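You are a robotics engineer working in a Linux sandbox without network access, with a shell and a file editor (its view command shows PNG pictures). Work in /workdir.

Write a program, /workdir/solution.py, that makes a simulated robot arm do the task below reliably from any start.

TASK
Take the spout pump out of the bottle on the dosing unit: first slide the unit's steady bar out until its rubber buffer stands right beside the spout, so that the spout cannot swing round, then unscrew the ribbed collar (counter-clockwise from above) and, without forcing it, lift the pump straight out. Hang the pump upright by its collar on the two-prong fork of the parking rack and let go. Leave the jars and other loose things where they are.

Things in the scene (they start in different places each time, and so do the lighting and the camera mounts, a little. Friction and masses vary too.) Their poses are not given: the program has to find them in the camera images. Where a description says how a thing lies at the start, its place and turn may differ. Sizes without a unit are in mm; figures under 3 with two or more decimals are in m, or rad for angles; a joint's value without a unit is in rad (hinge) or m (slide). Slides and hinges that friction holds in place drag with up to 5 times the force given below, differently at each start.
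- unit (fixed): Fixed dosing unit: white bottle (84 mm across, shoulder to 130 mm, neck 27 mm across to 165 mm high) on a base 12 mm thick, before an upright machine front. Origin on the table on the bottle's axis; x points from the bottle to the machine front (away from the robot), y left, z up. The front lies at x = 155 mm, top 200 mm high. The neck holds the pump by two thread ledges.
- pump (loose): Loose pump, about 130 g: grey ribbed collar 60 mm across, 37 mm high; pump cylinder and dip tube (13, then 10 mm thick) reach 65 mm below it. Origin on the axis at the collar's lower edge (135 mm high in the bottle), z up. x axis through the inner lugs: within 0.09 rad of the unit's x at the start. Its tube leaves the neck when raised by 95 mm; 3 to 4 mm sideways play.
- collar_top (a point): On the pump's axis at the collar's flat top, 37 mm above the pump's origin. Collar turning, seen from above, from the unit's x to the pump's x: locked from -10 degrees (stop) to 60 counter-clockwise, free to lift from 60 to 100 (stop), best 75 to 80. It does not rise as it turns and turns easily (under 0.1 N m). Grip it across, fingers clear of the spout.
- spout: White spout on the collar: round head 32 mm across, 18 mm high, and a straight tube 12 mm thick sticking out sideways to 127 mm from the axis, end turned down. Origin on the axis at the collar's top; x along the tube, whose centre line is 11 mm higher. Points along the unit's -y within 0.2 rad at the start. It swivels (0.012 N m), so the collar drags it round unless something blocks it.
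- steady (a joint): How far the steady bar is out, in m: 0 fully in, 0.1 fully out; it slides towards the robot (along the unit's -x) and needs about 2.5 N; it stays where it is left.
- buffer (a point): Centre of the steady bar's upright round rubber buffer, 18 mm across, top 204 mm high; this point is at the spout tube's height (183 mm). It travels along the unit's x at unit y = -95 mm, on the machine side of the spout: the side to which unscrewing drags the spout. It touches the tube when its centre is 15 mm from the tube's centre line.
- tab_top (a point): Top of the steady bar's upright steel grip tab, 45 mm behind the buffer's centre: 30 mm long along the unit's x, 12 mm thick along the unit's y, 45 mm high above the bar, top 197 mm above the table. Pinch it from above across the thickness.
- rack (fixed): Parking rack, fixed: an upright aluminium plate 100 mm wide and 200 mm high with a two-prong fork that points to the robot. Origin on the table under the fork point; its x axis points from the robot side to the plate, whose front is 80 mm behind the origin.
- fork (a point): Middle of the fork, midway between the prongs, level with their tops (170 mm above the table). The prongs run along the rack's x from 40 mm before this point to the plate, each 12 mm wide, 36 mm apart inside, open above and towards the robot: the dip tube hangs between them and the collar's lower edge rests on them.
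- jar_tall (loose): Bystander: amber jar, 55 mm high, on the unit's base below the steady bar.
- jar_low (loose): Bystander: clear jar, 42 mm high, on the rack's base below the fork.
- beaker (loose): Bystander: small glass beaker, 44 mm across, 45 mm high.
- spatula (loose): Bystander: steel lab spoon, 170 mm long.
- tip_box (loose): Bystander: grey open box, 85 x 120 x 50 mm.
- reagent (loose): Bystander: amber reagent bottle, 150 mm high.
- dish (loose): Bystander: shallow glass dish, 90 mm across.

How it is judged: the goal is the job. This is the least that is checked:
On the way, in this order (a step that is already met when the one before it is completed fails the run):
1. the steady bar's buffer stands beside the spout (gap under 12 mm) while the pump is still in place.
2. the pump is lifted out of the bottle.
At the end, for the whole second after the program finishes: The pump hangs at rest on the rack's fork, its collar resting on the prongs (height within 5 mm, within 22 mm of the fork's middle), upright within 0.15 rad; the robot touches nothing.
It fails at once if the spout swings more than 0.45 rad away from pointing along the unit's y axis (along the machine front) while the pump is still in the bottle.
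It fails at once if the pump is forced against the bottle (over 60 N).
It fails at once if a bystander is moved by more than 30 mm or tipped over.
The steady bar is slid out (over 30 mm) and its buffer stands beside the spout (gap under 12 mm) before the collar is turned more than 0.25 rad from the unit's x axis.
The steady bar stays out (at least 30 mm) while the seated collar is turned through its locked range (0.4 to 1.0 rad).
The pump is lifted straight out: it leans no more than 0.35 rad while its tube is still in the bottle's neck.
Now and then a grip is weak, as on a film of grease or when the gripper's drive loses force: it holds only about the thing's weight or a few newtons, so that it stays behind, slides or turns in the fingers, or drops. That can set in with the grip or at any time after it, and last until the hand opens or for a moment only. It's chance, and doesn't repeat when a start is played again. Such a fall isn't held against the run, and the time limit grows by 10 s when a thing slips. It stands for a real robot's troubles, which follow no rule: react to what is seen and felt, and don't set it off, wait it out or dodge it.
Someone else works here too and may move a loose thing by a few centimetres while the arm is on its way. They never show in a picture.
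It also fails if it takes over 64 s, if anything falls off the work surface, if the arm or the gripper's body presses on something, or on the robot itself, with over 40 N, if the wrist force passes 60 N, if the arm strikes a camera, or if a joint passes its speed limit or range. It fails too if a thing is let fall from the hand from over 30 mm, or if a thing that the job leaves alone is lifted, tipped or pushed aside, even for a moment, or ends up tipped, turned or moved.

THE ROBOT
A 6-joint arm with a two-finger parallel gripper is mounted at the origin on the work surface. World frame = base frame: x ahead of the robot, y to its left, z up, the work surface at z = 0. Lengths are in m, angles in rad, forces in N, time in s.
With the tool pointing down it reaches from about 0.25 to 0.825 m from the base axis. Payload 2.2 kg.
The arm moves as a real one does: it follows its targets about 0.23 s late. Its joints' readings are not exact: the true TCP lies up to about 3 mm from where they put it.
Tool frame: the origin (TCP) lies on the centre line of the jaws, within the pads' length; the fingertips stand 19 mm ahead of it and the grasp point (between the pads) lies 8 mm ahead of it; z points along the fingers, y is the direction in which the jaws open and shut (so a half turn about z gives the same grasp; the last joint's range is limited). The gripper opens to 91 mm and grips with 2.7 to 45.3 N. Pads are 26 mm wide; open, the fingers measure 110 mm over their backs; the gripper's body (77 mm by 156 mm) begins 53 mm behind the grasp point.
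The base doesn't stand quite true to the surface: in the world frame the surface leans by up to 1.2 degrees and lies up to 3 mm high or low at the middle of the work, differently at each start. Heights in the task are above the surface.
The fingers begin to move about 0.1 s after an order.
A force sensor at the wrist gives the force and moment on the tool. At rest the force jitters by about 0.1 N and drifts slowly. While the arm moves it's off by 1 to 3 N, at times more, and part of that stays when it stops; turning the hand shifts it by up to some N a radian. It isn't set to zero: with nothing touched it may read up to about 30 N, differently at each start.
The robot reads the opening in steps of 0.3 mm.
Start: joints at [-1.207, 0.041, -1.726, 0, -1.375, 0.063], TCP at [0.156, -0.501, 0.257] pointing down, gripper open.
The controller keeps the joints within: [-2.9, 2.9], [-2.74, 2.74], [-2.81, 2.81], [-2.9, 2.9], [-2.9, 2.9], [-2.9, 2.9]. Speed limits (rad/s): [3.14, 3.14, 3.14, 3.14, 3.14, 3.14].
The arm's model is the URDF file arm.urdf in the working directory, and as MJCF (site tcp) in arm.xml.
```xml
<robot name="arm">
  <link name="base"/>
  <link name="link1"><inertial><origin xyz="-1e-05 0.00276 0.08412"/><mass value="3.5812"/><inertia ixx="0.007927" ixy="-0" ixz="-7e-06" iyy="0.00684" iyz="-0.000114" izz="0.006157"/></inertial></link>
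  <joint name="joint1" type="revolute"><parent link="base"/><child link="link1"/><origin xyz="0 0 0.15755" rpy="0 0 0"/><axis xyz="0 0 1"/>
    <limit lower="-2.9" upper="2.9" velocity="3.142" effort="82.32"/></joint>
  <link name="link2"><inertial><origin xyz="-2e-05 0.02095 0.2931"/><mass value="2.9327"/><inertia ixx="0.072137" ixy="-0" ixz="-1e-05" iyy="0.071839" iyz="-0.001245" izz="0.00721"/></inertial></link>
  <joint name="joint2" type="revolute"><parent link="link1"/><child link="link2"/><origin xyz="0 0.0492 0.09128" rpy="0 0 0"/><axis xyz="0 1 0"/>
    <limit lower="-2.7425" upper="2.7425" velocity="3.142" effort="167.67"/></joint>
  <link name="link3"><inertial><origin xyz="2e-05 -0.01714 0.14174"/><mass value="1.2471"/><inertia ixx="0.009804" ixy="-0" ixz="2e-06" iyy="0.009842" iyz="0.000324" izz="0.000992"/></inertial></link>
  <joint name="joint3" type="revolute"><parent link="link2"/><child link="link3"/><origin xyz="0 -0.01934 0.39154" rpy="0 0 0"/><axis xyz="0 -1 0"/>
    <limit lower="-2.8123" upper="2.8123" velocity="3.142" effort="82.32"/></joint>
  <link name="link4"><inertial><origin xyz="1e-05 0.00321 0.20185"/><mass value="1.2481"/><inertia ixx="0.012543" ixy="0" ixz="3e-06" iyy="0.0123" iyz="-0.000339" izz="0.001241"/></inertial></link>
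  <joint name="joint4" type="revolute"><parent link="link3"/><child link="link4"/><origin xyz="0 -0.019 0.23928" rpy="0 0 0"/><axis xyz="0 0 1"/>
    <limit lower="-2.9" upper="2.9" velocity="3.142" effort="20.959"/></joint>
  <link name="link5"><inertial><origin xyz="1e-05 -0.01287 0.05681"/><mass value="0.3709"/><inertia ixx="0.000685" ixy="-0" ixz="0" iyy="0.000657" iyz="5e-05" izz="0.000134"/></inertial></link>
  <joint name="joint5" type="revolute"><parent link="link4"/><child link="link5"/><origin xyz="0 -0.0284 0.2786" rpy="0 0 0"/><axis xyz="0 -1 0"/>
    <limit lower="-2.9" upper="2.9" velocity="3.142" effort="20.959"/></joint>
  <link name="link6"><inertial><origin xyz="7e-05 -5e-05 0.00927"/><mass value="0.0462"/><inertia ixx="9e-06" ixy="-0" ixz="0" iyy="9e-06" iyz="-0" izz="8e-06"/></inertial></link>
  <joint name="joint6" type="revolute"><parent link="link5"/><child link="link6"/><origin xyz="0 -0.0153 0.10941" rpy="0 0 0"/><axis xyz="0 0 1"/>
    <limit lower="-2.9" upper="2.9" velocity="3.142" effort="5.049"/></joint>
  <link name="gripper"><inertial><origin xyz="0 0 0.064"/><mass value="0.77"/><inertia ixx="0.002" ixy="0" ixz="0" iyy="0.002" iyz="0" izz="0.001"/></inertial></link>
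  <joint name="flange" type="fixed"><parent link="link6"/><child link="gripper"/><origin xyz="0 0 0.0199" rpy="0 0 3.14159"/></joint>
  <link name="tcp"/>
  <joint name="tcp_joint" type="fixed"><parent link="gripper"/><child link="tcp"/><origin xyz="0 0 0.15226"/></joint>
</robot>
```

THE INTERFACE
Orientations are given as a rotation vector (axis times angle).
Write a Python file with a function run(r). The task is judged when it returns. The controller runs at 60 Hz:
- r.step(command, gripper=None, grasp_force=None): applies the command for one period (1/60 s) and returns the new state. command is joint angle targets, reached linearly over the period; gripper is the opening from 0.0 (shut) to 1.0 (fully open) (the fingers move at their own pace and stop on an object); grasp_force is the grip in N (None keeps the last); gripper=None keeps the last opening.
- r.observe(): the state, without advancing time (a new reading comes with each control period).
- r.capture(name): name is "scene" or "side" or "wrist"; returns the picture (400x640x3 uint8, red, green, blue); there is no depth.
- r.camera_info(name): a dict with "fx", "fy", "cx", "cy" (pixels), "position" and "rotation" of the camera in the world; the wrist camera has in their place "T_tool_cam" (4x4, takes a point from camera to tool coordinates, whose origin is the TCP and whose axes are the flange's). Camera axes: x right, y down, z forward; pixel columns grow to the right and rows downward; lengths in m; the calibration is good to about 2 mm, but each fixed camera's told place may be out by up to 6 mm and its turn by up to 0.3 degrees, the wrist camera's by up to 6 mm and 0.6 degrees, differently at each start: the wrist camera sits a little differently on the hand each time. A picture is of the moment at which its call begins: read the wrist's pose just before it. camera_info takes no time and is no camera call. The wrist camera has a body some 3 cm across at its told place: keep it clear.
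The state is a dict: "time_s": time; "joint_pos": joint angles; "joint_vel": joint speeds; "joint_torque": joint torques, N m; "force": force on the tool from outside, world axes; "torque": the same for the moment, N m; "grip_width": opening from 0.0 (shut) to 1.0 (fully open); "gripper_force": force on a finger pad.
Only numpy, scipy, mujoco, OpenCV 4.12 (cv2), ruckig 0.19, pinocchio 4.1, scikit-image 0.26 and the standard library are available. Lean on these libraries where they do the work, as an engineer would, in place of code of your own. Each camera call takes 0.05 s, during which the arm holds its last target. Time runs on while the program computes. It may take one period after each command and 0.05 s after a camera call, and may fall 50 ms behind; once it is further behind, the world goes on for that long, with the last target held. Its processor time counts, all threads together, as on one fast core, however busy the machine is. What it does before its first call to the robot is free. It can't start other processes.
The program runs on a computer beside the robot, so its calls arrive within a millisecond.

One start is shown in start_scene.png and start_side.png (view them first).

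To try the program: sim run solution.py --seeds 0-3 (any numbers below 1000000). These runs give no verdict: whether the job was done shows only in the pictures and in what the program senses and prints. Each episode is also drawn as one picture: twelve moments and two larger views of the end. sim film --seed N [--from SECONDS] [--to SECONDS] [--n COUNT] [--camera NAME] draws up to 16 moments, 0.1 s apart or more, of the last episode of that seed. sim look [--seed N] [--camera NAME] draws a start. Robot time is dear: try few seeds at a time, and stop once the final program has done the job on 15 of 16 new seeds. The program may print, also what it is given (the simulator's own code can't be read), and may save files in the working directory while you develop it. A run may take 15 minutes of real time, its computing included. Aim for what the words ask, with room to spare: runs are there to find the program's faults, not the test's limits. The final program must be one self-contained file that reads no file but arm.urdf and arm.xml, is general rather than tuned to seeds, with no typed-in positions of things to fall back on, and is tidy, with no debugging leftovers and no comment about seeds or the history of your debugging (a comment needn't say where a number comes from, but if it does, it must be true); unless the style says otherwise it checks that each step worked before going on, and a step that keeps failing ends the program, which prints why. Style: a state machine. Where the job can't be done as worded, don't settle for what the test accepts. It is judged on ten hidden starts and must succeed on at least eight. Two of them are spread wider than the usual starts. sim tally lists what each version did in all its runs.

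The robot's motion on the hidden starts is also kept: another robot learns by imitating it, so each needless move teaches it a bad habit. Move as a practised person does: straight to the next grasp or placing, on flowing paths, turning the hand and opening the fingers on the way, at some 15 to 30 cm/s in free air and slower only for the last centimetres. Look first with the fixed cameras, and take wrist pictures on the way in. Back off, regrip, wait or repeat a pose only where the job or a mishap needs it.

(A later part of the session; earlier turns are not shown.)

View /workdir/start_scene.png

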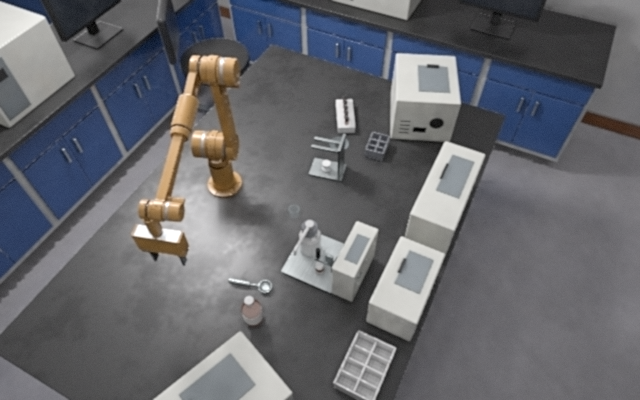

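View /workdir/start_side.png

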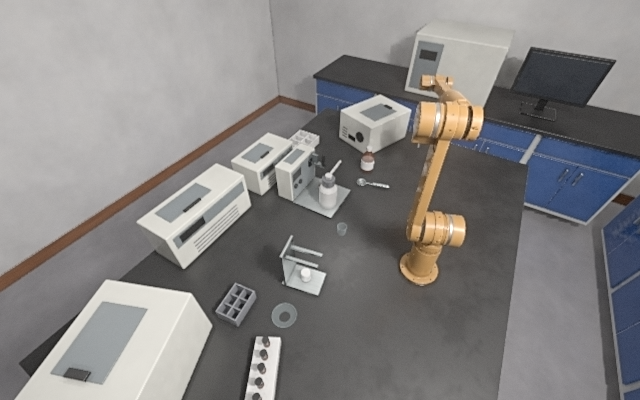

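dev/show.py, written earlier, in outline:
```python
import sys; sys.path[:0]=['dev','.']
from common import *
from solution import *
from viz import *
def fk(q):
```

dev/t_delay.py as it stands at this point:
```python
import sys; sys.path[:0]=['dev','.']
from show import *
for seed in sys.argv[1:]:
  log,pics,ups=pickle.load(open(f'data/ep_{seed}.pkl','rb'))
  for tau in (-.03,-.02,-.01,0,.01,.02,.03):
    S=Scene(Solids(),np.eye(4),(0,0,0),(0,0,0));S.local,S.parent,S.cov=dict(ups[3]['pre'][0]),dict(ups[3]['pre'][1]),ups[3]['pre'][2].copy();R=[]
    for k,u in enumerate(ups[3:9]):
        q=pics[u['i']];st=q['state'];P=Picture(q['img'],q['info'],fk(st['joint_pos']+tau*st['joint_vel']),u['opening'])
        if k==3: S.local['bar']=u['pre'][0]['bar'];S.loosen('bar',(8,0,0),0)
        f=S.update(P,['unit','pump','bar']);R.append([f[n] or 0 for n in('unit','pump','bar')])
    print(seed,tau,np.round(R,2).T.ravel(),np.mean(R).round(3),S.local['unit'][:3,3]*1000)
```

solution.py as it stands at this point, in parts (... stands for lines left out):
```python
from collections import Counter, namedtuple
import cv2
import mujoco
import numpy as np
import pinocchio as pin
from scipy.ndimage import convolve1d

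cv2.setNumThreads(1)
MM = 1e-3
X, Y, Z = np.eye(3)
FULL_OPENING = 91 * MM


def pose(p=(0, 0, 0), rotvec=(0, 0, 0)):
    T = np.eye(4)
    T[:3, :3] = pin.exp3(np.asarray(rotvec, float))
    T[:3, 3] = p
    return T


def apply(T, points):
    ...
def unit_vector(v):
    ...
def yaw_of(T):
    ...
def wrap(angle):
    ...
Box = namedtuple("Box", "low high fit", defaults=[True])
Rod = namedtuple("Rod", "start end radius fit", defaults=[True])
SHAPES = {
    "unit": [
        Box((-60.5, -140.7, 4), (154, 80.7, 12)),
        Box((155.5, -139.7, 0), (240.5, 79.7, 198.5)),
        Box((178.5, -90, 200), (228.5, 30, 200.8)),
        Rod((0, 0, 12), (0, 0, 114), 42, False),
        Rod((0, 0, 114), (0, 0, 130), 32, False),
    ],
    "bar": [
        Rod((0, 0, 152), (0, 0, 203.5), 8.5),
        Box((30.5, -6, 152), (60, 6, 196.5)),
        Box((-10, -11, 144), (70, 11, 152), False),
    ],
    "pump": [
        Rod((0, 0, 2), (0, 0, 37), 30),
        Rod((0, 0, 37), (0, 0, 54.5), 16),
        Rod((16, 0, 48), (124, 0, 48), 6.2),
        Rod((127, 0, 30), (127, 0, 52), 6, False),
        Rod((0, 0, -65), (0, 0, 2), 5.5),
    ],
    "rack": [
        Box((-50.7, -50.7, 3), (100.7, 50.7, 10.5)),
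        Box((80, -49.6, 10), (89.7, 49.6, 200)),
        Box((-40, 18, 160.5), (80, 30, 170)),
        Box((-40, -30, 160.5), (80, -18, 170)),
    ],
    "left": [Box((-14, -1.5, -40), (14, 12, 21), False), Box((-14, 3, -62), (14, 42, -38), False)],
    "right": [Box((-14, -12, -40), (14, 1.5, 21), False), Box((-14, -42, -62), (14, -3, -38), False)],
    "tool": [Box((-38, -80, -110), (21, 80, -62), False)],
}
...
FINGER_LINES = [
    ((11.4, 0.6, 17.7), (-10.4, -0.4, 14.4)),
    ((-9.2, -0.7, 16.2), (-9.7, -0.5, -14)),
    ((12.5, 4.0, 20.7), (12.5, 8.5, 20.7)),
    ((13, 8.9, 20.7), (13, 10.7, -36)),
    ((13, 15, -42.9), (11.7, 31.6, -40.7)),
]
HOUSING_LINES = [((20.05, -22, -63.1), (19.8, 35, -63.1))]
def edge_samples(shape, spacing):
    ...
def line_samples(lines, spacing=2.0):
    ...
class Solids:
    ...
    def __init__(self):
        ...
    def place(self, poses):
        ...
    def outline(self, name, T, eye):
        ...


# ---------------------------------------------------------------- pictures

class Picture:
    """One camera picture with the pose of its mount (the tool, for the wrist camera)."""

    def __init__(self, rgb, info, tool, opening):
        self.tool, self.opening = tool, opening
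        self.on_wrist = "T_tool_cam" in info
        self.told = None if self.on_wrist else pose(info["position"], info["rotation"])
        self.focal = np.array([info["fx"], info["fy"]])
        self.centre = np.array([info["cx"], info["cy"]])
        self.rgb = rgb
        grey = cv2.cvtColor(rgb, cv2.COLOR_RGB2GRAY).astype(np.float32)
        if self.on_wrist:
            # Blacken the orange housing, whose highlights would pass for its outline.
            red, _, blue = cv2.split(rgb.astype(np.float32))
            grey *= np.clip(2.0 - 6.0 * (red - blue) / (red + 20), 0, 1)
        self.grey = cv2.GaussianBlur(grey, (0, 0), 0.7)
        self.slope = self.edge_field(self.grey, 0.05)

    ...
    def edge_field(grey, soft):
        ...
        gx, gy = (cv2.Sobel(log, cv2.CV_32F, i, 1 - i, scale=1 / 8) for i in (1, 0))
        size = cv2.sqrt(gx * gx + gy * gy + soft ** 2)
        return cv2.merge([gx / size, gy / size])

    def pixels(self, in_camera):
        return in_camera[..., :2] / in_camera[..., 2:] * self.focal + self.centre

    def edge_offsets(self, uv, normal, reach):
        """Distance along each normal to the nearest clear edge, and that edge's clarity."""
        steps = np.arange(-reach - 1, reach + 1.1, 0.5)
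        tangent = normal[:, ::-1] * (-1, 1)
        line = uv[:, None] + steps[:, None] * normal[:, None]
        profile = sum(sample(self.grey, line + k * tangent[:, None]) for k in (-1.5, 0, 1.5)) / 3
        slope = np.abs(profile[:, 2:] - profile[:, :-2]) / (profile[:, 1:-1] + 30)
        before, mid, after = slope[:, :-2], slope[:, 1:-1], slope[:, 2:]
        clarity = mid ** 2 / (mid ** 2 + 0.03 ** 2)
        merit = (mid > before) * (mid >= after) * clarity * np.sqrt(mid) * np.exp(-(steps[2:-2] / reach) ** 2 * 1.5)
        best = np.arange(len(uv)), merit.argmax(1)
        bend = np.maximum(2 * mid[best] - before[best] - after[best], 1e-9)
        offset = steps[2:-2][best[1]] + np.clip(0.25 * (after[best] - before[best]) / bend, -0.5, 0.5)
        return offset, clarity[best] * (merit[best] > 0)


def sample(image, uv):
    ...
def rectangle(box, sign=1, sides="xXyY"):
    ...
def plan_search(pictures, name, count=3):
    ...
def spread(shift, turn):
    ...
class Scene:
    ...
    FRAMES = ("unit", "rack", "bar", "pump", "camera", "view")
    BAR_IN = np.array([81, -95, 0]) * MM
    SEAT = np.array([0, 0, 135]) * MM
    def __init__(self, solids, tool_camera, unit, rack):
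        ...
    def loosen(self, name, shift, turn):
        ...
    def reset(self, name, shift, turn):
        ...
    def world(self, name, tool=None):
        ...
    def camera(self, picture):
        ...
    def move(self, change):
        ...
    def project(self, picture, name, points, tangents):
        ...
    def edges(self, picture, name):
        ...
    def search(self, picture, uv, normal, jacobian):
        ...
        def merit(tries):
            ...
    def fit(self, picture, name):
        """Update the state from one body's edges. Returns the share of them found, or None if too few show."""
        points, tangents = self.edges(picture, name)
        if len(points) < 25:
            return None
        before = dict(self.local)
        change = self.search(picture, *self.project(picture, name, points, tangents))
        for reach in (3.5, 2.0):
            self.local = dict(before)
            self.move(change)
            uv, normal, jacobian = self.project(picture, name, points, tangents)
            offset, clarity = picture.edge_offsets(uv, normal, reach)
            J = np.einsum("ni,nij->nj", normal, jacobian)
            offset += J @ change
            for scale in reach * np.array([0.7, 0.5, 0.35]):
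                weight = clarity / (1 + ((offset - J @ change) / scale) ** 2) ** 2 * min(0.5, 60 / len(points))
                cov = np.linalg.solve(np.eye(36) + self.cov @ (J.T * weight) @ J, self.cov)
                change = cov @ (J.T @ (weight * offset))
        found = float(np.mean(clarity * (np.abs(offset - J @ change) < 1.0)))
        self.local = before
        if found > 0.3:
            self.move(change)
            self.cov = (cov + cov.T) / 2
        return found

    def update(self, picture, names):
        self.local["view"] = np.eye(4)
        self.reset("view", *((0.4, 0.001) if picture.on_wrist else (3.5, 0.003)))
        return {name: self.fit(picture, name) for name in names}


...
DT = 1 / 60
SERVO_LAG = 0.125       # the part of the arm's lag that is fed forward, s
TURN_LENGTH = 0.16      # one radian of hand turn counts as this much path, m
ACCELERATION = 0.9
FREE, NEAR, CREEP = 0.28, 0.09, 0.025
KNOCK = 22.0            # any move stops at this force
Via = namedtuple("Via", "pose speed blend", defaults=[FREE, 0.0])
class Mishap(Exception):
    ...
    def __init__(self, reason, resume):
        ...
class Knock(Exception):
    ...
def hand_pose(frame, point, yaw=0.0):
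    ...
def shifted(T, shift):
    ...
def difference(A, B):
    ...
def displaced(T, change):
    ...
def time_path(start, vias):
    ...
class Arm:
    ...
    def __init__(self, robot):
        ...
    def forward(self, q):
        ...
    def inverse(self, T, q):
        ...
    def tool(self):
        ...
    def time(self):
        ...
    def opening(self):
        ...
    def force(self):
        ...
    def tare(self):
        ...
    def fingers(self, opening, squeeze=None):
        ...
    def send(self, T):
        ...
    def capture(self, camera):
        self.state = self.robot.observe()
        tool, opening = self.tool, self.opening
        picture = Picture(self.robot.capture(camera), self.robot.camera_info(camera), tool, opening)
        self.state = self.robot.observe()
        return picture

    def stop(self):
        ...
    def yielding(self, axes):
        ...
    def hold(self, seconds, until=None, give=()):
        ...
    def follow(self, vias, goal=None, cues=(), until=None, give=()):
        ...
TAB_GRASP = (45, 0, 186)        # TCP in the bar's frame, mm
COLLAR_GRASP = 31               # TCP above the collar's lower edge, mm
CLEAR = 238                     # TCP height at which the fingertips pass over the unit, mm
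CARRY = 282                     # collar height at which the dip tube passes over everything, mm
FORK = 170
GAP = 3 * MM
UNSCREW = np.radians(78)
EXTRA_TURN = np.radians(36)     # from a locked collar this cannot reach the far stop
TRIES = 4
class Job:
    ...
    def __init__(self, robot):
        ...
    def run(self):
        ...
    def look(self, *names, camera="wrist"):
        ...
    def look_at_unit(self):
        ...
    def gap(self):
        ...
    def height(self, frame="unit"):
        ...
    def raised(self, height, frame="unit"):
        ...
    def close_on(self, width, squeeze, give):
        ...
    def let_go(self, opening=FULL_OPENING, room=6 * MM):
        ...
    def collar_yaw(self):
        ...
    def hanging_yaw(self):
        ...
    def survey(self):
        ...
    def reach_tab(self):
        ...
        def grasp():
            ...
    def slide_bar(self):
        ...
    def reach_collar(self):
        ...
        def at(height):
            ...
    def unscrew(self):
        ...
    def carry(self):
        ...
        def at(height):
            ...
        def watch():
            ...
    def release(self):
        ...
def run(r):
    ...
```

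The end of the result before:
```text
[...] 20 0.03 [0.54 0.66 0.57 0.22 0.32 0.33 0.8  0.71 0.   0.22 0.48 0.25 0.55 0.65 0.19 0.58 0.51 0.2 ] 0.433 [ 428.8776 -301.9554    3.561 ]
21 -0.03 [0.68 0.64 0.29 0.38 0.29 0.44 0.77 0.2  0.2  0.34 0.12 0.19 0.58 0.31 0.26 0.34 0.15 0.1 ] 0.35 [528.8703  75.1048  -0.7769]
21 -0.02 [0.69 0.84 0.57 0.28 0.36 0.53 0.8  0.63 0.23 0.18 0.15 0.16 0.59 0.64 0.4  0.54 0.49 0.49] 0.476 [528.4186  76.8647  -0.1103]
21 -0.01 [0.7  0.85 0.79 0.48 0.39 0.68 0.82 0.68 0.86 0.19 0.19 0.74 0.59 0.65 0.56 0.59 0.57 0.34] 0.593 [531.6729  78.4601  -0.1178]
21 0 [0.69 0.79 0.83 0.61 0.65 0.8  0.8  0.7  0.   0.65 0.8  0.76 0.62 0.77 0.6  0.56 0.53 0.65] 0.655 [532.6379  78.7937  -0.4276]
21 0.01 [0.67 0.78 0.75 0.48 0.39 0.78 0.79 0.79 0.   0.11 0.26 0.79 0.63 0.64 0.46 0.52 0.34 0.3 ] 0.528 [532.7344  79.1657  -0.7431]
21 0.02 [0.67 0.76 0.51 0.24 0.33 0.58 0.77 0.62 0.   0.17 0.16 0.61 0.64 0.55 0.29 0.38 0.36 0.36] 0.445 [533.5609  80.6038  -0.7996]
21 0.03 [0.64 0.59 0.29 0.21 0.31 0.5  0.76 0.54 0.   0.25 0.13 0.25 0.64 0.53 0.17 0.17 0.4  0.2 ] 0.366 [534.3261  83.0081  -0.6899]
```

```bash
cd /workdir; cat > dev/zoom.py <<'E'
import sys; sys.path[:0]=['dev','.']
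from show import *
log,pics,ups=pickle.load(open(f'data/ep_{sys.argv[1]}.pkl','rb'))
S=Scene(Solids(),np.eye(4),(0,0,0),(0,0,0));ims=[]
for i in map(int,sys.argv[2:]):
    u=ups[i];q=pics[u['i']];S.local=u['local'];S.parent=u['parent'];P=Picture(q['img'],q['info'],u['tool'],u['opening'])
    ims.append(draw(S,P,u['names'],2)[:,:1000]);print(S.local['camera'][:3,3],S.local['unit'][:3,2],q['state']['joint_vel'])
cv2.imwrite('/tmp/a.png',tile(ims,2))
E
python dev/zoom.py 19 3 4 6 7
```

View /tmp/a.png

```text
[ 0.0755  0.0211 -0.1323] [-0.0059 -0.0105  0.9999] [ 0.4291  0.217   0.2819  0.0054 -0.0634 -0.2517]
[ 0.0754  0.0212 -0.1323] [-0.0075 -0.0105  0.9999] [ 0.3859  0.3619  0.3261  0.0271  0.0023 -0.162 ]
[ 0.0755  0.0211 -0.1323] [-0.0098 -0.0103  0.9999] [ 0.0556 -0.2236  0.0202 -0.0004 -0.2179 -0.5137]
[ 0.0755  0.0211 -0.1323] [-0.0102 -0.0105  0.9999] [ 0.2461 -0.3369 -0.3504  0.0006  0.0006 -1.1728]
```

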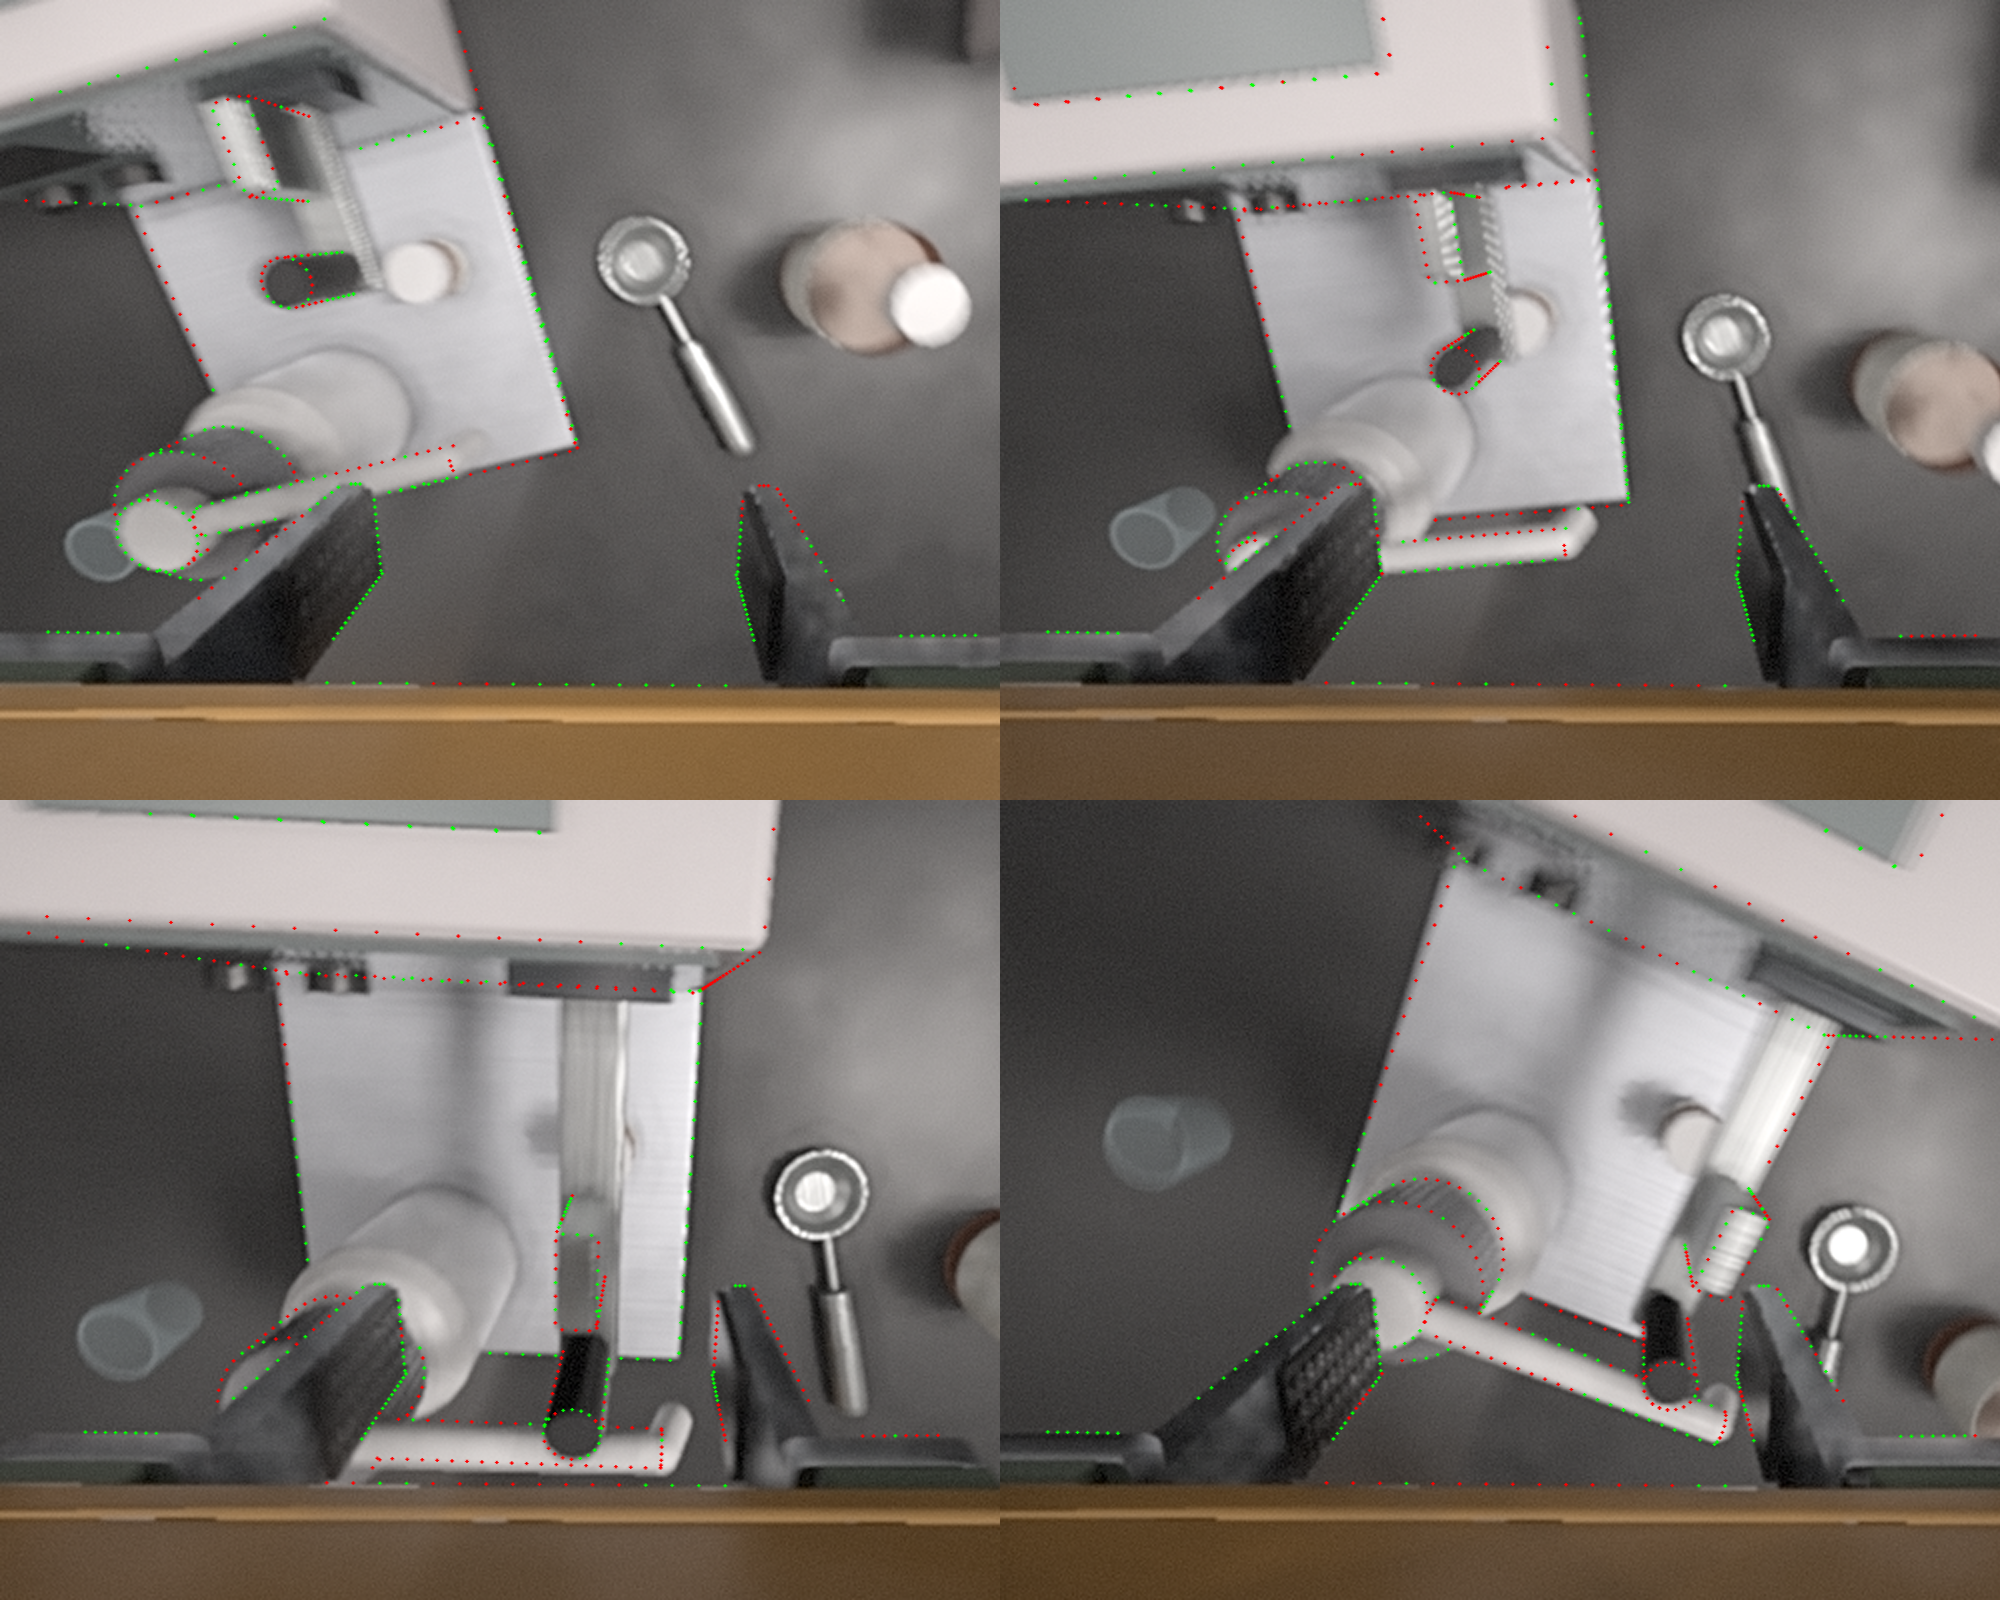

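```bash
cd /workdir; python - <<'E'
s=open('dev/vision.py').read()
a=s.index('    def edge_offsets');b=s.index('        merit = (mid > before)')
s=s[:a]+'''    def edge_offsets(self, uv, normal, reach, blur=0.0):
        """Distance along each normal to the nearest clear edge, and that edge's clarity."""
        half = np.ceil(reach + 1 + blur)
        steps = np.arange(-half, half + 0.1, 0.5)
        tangent = normal[:, ::-1] * (-1, 1)
        line = uv[:, None] + steps[:, None] * normal[:, None]
        profile = sum(sample(self.grey, line + k * tangent[:, None]) for k in (-1.5, 0, 1.5)) / 3
        profile = cv2.GaussianBlur(profile, (4 * int(2 * blur + 1) + 1, 1), 2 * blur + 0.01)
        slope = np.abs(profile[:, 2:] - profile[:, :-2]) * np.hypot(1, blur) / (profile.mean(1)[:, None] + 30)
        before, mid, after = slope[:, :-2], slope[:, 1:-1], slope[:, 2:]
        clarity = mid ** 2 / (mid ** 2 + 0.03 ** 2)
'''+s[b:]
s=s.replace('''def __init__(self, rgb, info, tool, opening):
        self.tool, self.opening = tool, opening
        self.on_wrist = "T_tool_cam" in info
''','''def __init__(self, rgb, info, tool, opening, twist=np.zeros(6)):
        self.tool, self.opening = tool, opening
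        self.on_wrist = "T_tool_cam" in info
        self.twist = twist * self.on_wrist
''')
s=s.replace('''            offset, clarity = picture.edge_offsets(uv, normal, reach)
            J = np.einsum("ni,nij->nj", normal, jacobian)
''','''            J = np.einsum("ni,nij->nj", normal, jacobian)
            blur = min(BLUR * np.abs(J[:, self.slot["view"]] @ picture.twist).mean(), 2.5)
            slack = np.hypot(1, 0.7 * blur)
            offset, clarity = picture.edge_offsets(uv, normal, reach * slack, blur)
            offset -= RS * (uv[:, 1] - 200) / 400 * (J[:, self.slot["view"]] @ picture.twist)
''').replace('for scale in reach * np.array','for scale in reach * slack * np.array').replace('min(0.5, 60 / len(points))','min(0.5, 60 / len(points)) / slack ** 2').replace('J @ change) < 1.0','J @ change) < slack')
s=s.replace('''        return {name: self.fit''','''        self.cov[self.slot["view"], self.slot["view"]] += np.outer(picture.twist, picture.twist) * 0.003 ** 2
        return {name: self.fit''')
s=s.replace('FULL_OPENING = 91 * MM\n','FULL_OPENING = 91 * MM\nBLUR = 0.006\nRS = 0.0\n')
open('dev/vision.py','w').write(s)
s=open('dev/control.py').read()
s=s.replace('''        picture = Picture(self.robot.capture(camera), self.robot.camera_info(camera), tool, opening)
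''','''        J = pin.computeFrameJacobian(self.model, self.data, np.array(self.state["joint_pos"]), self.tcp, pin.LOCAL)
        twist = J @ self.state["joint_vel"]
        picture = Picture(self.robot.capture(camera), self.robot.camera_info(camera), tool, opening, twist)
''')
open('dev/control.py','w').write(s)
E
cat dev/vision.py dev/control.py > solution.py
cat > dev/t_delay.py <<'E'
import sys; sys.path[:0]=['dev','.']
from show import *
import solution
for seed in sys.argv[1:]:
  log,pics,ups=pickle.load(open(f'data/ep_{seed}.pkl','rb'))
  for tau,bl,rs in ((0,0,0),(0,.004,0),(0,.007,0),(0,.01,0),(-.004,.007,0),(.004,.007,0),(-.008,.007,0),(0,.007,.015),(0,.007,-.015),(0,.007,.03)):
    solution.BLUR=bl;solution.RS=rs
    S=Scene(Solids(),np.eye(4),(0,0,0),(0,0,0));S.local,S.parent,S.cov=dict(ups[3]['pre'][0]),dict(ups[3]['pre'][1]),ups[3]['pre'][2].copy();R=[];V=[]
    for k,u in enumerate(ups[3:9]):
        q=pics[u['i']];st=q['state'];tw=pin.computeFrameJacobian(m,d,st['joint_pos'],F,pin.LOCAL)@st['joint_vel'];P=Picture(q['img'],q['info'],fk(st['joint_pos']+tau*st['joint_vel']),u['opening'],tw)
        if k==3: S.local['bar']=u['pre'][0]['bar'];S.loosen('bar',(8,0,0),0)
        f=S.update(P,['unit','pump','bar']);R.append([f[n] or 0 for n in('unit','pump','bar')]);V.append(S.local['view'][:3,3]@tw[:3]/(tw[:3]@tw[:3]))
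    print(seed,tau,bl,rs,np.round(R,2).T.ravel(),np.mean(R).round(3),(S.local['unit'][:3,3]*1000).round(1),np.mean(V).round(4))
E
python dev/t_delay.py 19 20 21
```

```text
19 0 0 0 [0.53 0.51 0.59 0.46 0.36 0.62 0.61 0.46 0.   0.12 0.29 0.54 0.47 0.27 0.39 0.68 0.27 0.39] 0.42 [ 454.  -155.6   -1.4] -0.0016
19 0 0.004 0 [0.58 0.57 0.46 0.52 0.4  0.66 0.62 0.68 0.66 0.13 0.41 0.65 0.53 0.24 0.39 0.67 0.31 0.44] 0.495 [ 453.9 -155.7   -0.8] -0.0008
19 0 0.007 0 [0.66 0.62 0.52 0.53 0.43 0.71 0.63 0.72 0.64 0.21 0.43 0.67 0.55 0.37 0.45 0.63 0.41 0.79] 0.554 [ 453.9 -155.8   -0.5] -0.0007
19 0 0.01 0 [0.73 0.68 0.58 0.52 0.49 0.75 0.66 0.75 0.71 0.27 0.46 0.67 0.57 0.52 0.55 0.65 0.53 0.76] 0.603 [ 453.9 -155.8   -0.7] -0.0009
19 -0.004 0.007 0 [0.64 0.62 0.45 0.55 0.44 0.7  0.65 0.74 0.75 0.32 0.53 0.67 0.55 0.37 0.44 0.59 0.52 0.6 ] 0.564 [ 453.8 -155.7   -0.8] -0.001
19 0.004 0.007 0 [0.65 0.62 0.52 0.5  0.45 0.66 0.63 0.72 0.63 0.14 0.4  0.65 0.54 0.41 0.45 0.68 0.36 0.57] 0.532 [ 453.7 -155.6   -0.5] -0.0016
19 -0.008 0.007 0 [0.64 0.62 0.68 0.53 0.44 0.69 0.65 0.74 0.63 0.45 0.57 0.64 0.54 0.34 0.44 0.57 0.44 0.7 ] 0.572 [ 453.9 -155.7   -0.9] -0.0005
19 0 0.007 0.015 [0.63 0.62 0.49 0.52 0.47 0.7  0.66 0.71 0.65 0.15 0.15 0.53 0.5  0.4  0.43 0.67 0.49 0.32] 0.506 [ 454.2 -155.    -0.9] -0.0003
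19 0 0.007 -0.015 [0.67 0.69 0.59 0.46 0.39 0.62 0.62 0.73 0.   0.5  0.57 0.66 0.52 0.37 0.43 0.56 0.45 0.54] 0.52 [ 453.5 -156.3   -0.9] -0.0025
19 0 0.007 0.03 [0.64 0.6  0.47 0.49 0.49 0.58 0.65 0.67 0.15 0.12 0.11 0.47 0.48 0.41 0.49 0.64 0.47 0.16] 0.45 [ 454.8 -154.4   -0.9] 0.0007
20 0 0 0 [0.77 0.67 0.85 0.76 0.75 0.76 0.76 0.79 0.   0.65 0.68 0.56 0.69 0.71 0.71 0.71 0.74 0.59] 0.675 [ 428.  -305.3    4.7] 0.0025
20 0 0.004 0 [0.79 0.67 0.86 0.76 0.78 0.76 0.76 0.8  0.   0.66 0.66 0.57 0.7  0.73 0.76 0.72 0.72 0.6 ] 0.684 [ 428.  -305.3    4.7] 0.0025
20 0 0.007 0 [0.78 0.69 0.88 0.76 0.81 0.82 0.78 0.81 0.   0.67 0.67 0.57 0.74 0.82 0.81 0.79 0.72 0.61] 0.707 [ 427.9 -305.3    4.7] 0.0024
20 0 0.01 0 [0.8  0.75 0.9  0.72 0.83 0.91 0.79 0.7  0.   0.67 0.67 0.57 0.76 0.81 0.79 0.78 0.71 0.62] 0.71 [ 427.8 -305.3    4.7] 0.0022
20 -0.004 0.007 0 [0.79 0.69 0.84 0.7  0.79 0.83 0.78 0.81 0.   0.66 0.67 0.48 0.76 0.82 0.81 0.78 0.73 0.61] 0.696 [ 427.8 -305.5    4.7] 0.0041
20 0.004 0.007 0 [0.8  0.68 0.8  0.61 0.77 0.8  0.77 0.56 0.   0.4  0.66 0.59 0.69 0.83 0.49 0.78 0.71 0.59] 0.641 [ 427.6 -305.3    3.9] 0.0013
20 -0.008 0.007 0 [0.81 0.68 0.6  0.46 0.56 0.78 0.76 0.46 0.   0.72 0.67 0.5  0.72 0.79 0.44 0.73 0.73 0.55] 0.608 [ 427.  -306.2    3.6] 0.0054
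20 0 0.007 0.015 [0.81 0.7  0.8  0.56 0.75 0.84 0.78 0.8  0.   0.67 0.7  0.51 0.78 0.76 0.78 0.81 0.66 0.59] 0.683 [ 427.8 -305.4    4.1] 0.0028
20 0 0.007 -0.015 [0.76 0.71 0.84 0.64 0.78 0.87 0.76 0.78 0.   0.63 0.54 0.55 0.7  0.8  0.8  0.64 0.72 0.63] 0.675 [ 427.9 -305.4    5.4] 0.0015
20 0 0.007 0.03 [0.71 0.66 0.79 0.48 0.52 0.77 0.78 0.8  0.   0.46 0.59 0.51 0.73 0.72 0.75 0.83 0.61 0.46] 0.622 [ 427.5 -305.4    3.5] 0.0038
21 0 0 0 [0.7  0.82 0.82 0.65 0.71 0.73 0.82 0.88 0.   0.6  0.82 0.74 0.7  0.74 0.69 0.55 0.52 0.58] 0.671 [532.8  79.   -1.5] 0.0015
21 0 0.004 0 [0.71 0.78 0.81 0.6  0.69 0.75 0.84 0.87 0.   0.65 0.84 0.76 0.74 0.75 0.68 0.61 0.5  0.69] 0.681 [532.9  79.   -1.4] 0.0015
21 0 0.007 0 [0.75 0.79 0.83 0.59 0.71 0.78 0.83 0.89 0.   0.66 0.83 0.77 0.72 0.86 0.6  0.6  0.51 0.72] 0.691 [532.9  79.   -1.4] 0.0014
21 0 0.01 0 [0.79 0.8  0.85 0.61 0.7  0.8  0.84 0.91 0.   0.61 0.83 0.79 0.8  0.88 0.59 0.59 0.51 0.72] 0.701 [533.   79.1  -1.4] 0.0013
21 -0.004 0.007 0 [0.76 0.78 0.82 0.61 0.72 0.8  0.83 0.88 0.   0.75 0.83 0.75 0.76 0.86 0.59 0.56 0.54 0.63] 0.692 [533.1  79.   -1.5] 0.0027
21 0.004 0.007 0 [0.74 0.8  0.86 0.57 0.67 0.74 0.83 0.89 0.   0.43 0.83 0.78 0.72 0.83 0.62 0.61 0.46 0.67] 0.669 [532.9  79.1  -1.4] 0.0001
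21 -0.008 0.007 0 [0.77 0.84 0.82 0.63 0.66 0.77 0.83 0.88 0.92 0.74 0.82 0.74 0.81 0.87 0.6  0.54 0.57 0.54] 0.741 [533.1  78.9  -1.5] 0.0041
21 0 0.007 0.015 [0.85 0.77 0.82 0.56 0.63 0.67 0.84 0.88 0.   0.14 0.78 0.74 0.71 0.82 0.59 0.6  0.38 0.49] 0.626 [533.4  79.4  -1.6] 0.0023
21 0 0.007 -0.015 [0.68 0.74 0.84 0.59 0.71 0.83 0.83 0.87 0.   0.75 0.8  0.78 0.71 0.82 0.67 0.55 0.48 0.49] 0.674 [532.6  78.8  -1.4] 0.001
21 0 0.007 0.03 [0.83 0.71 0.65 0.45 0.42 0.53 0.82 0.91 0.   0.1  0.58 0.69 0.71 0.82 0.52 0.53 0.4  0.33] 0.556 [533.8  79.7  -1.5] 0.0031
```

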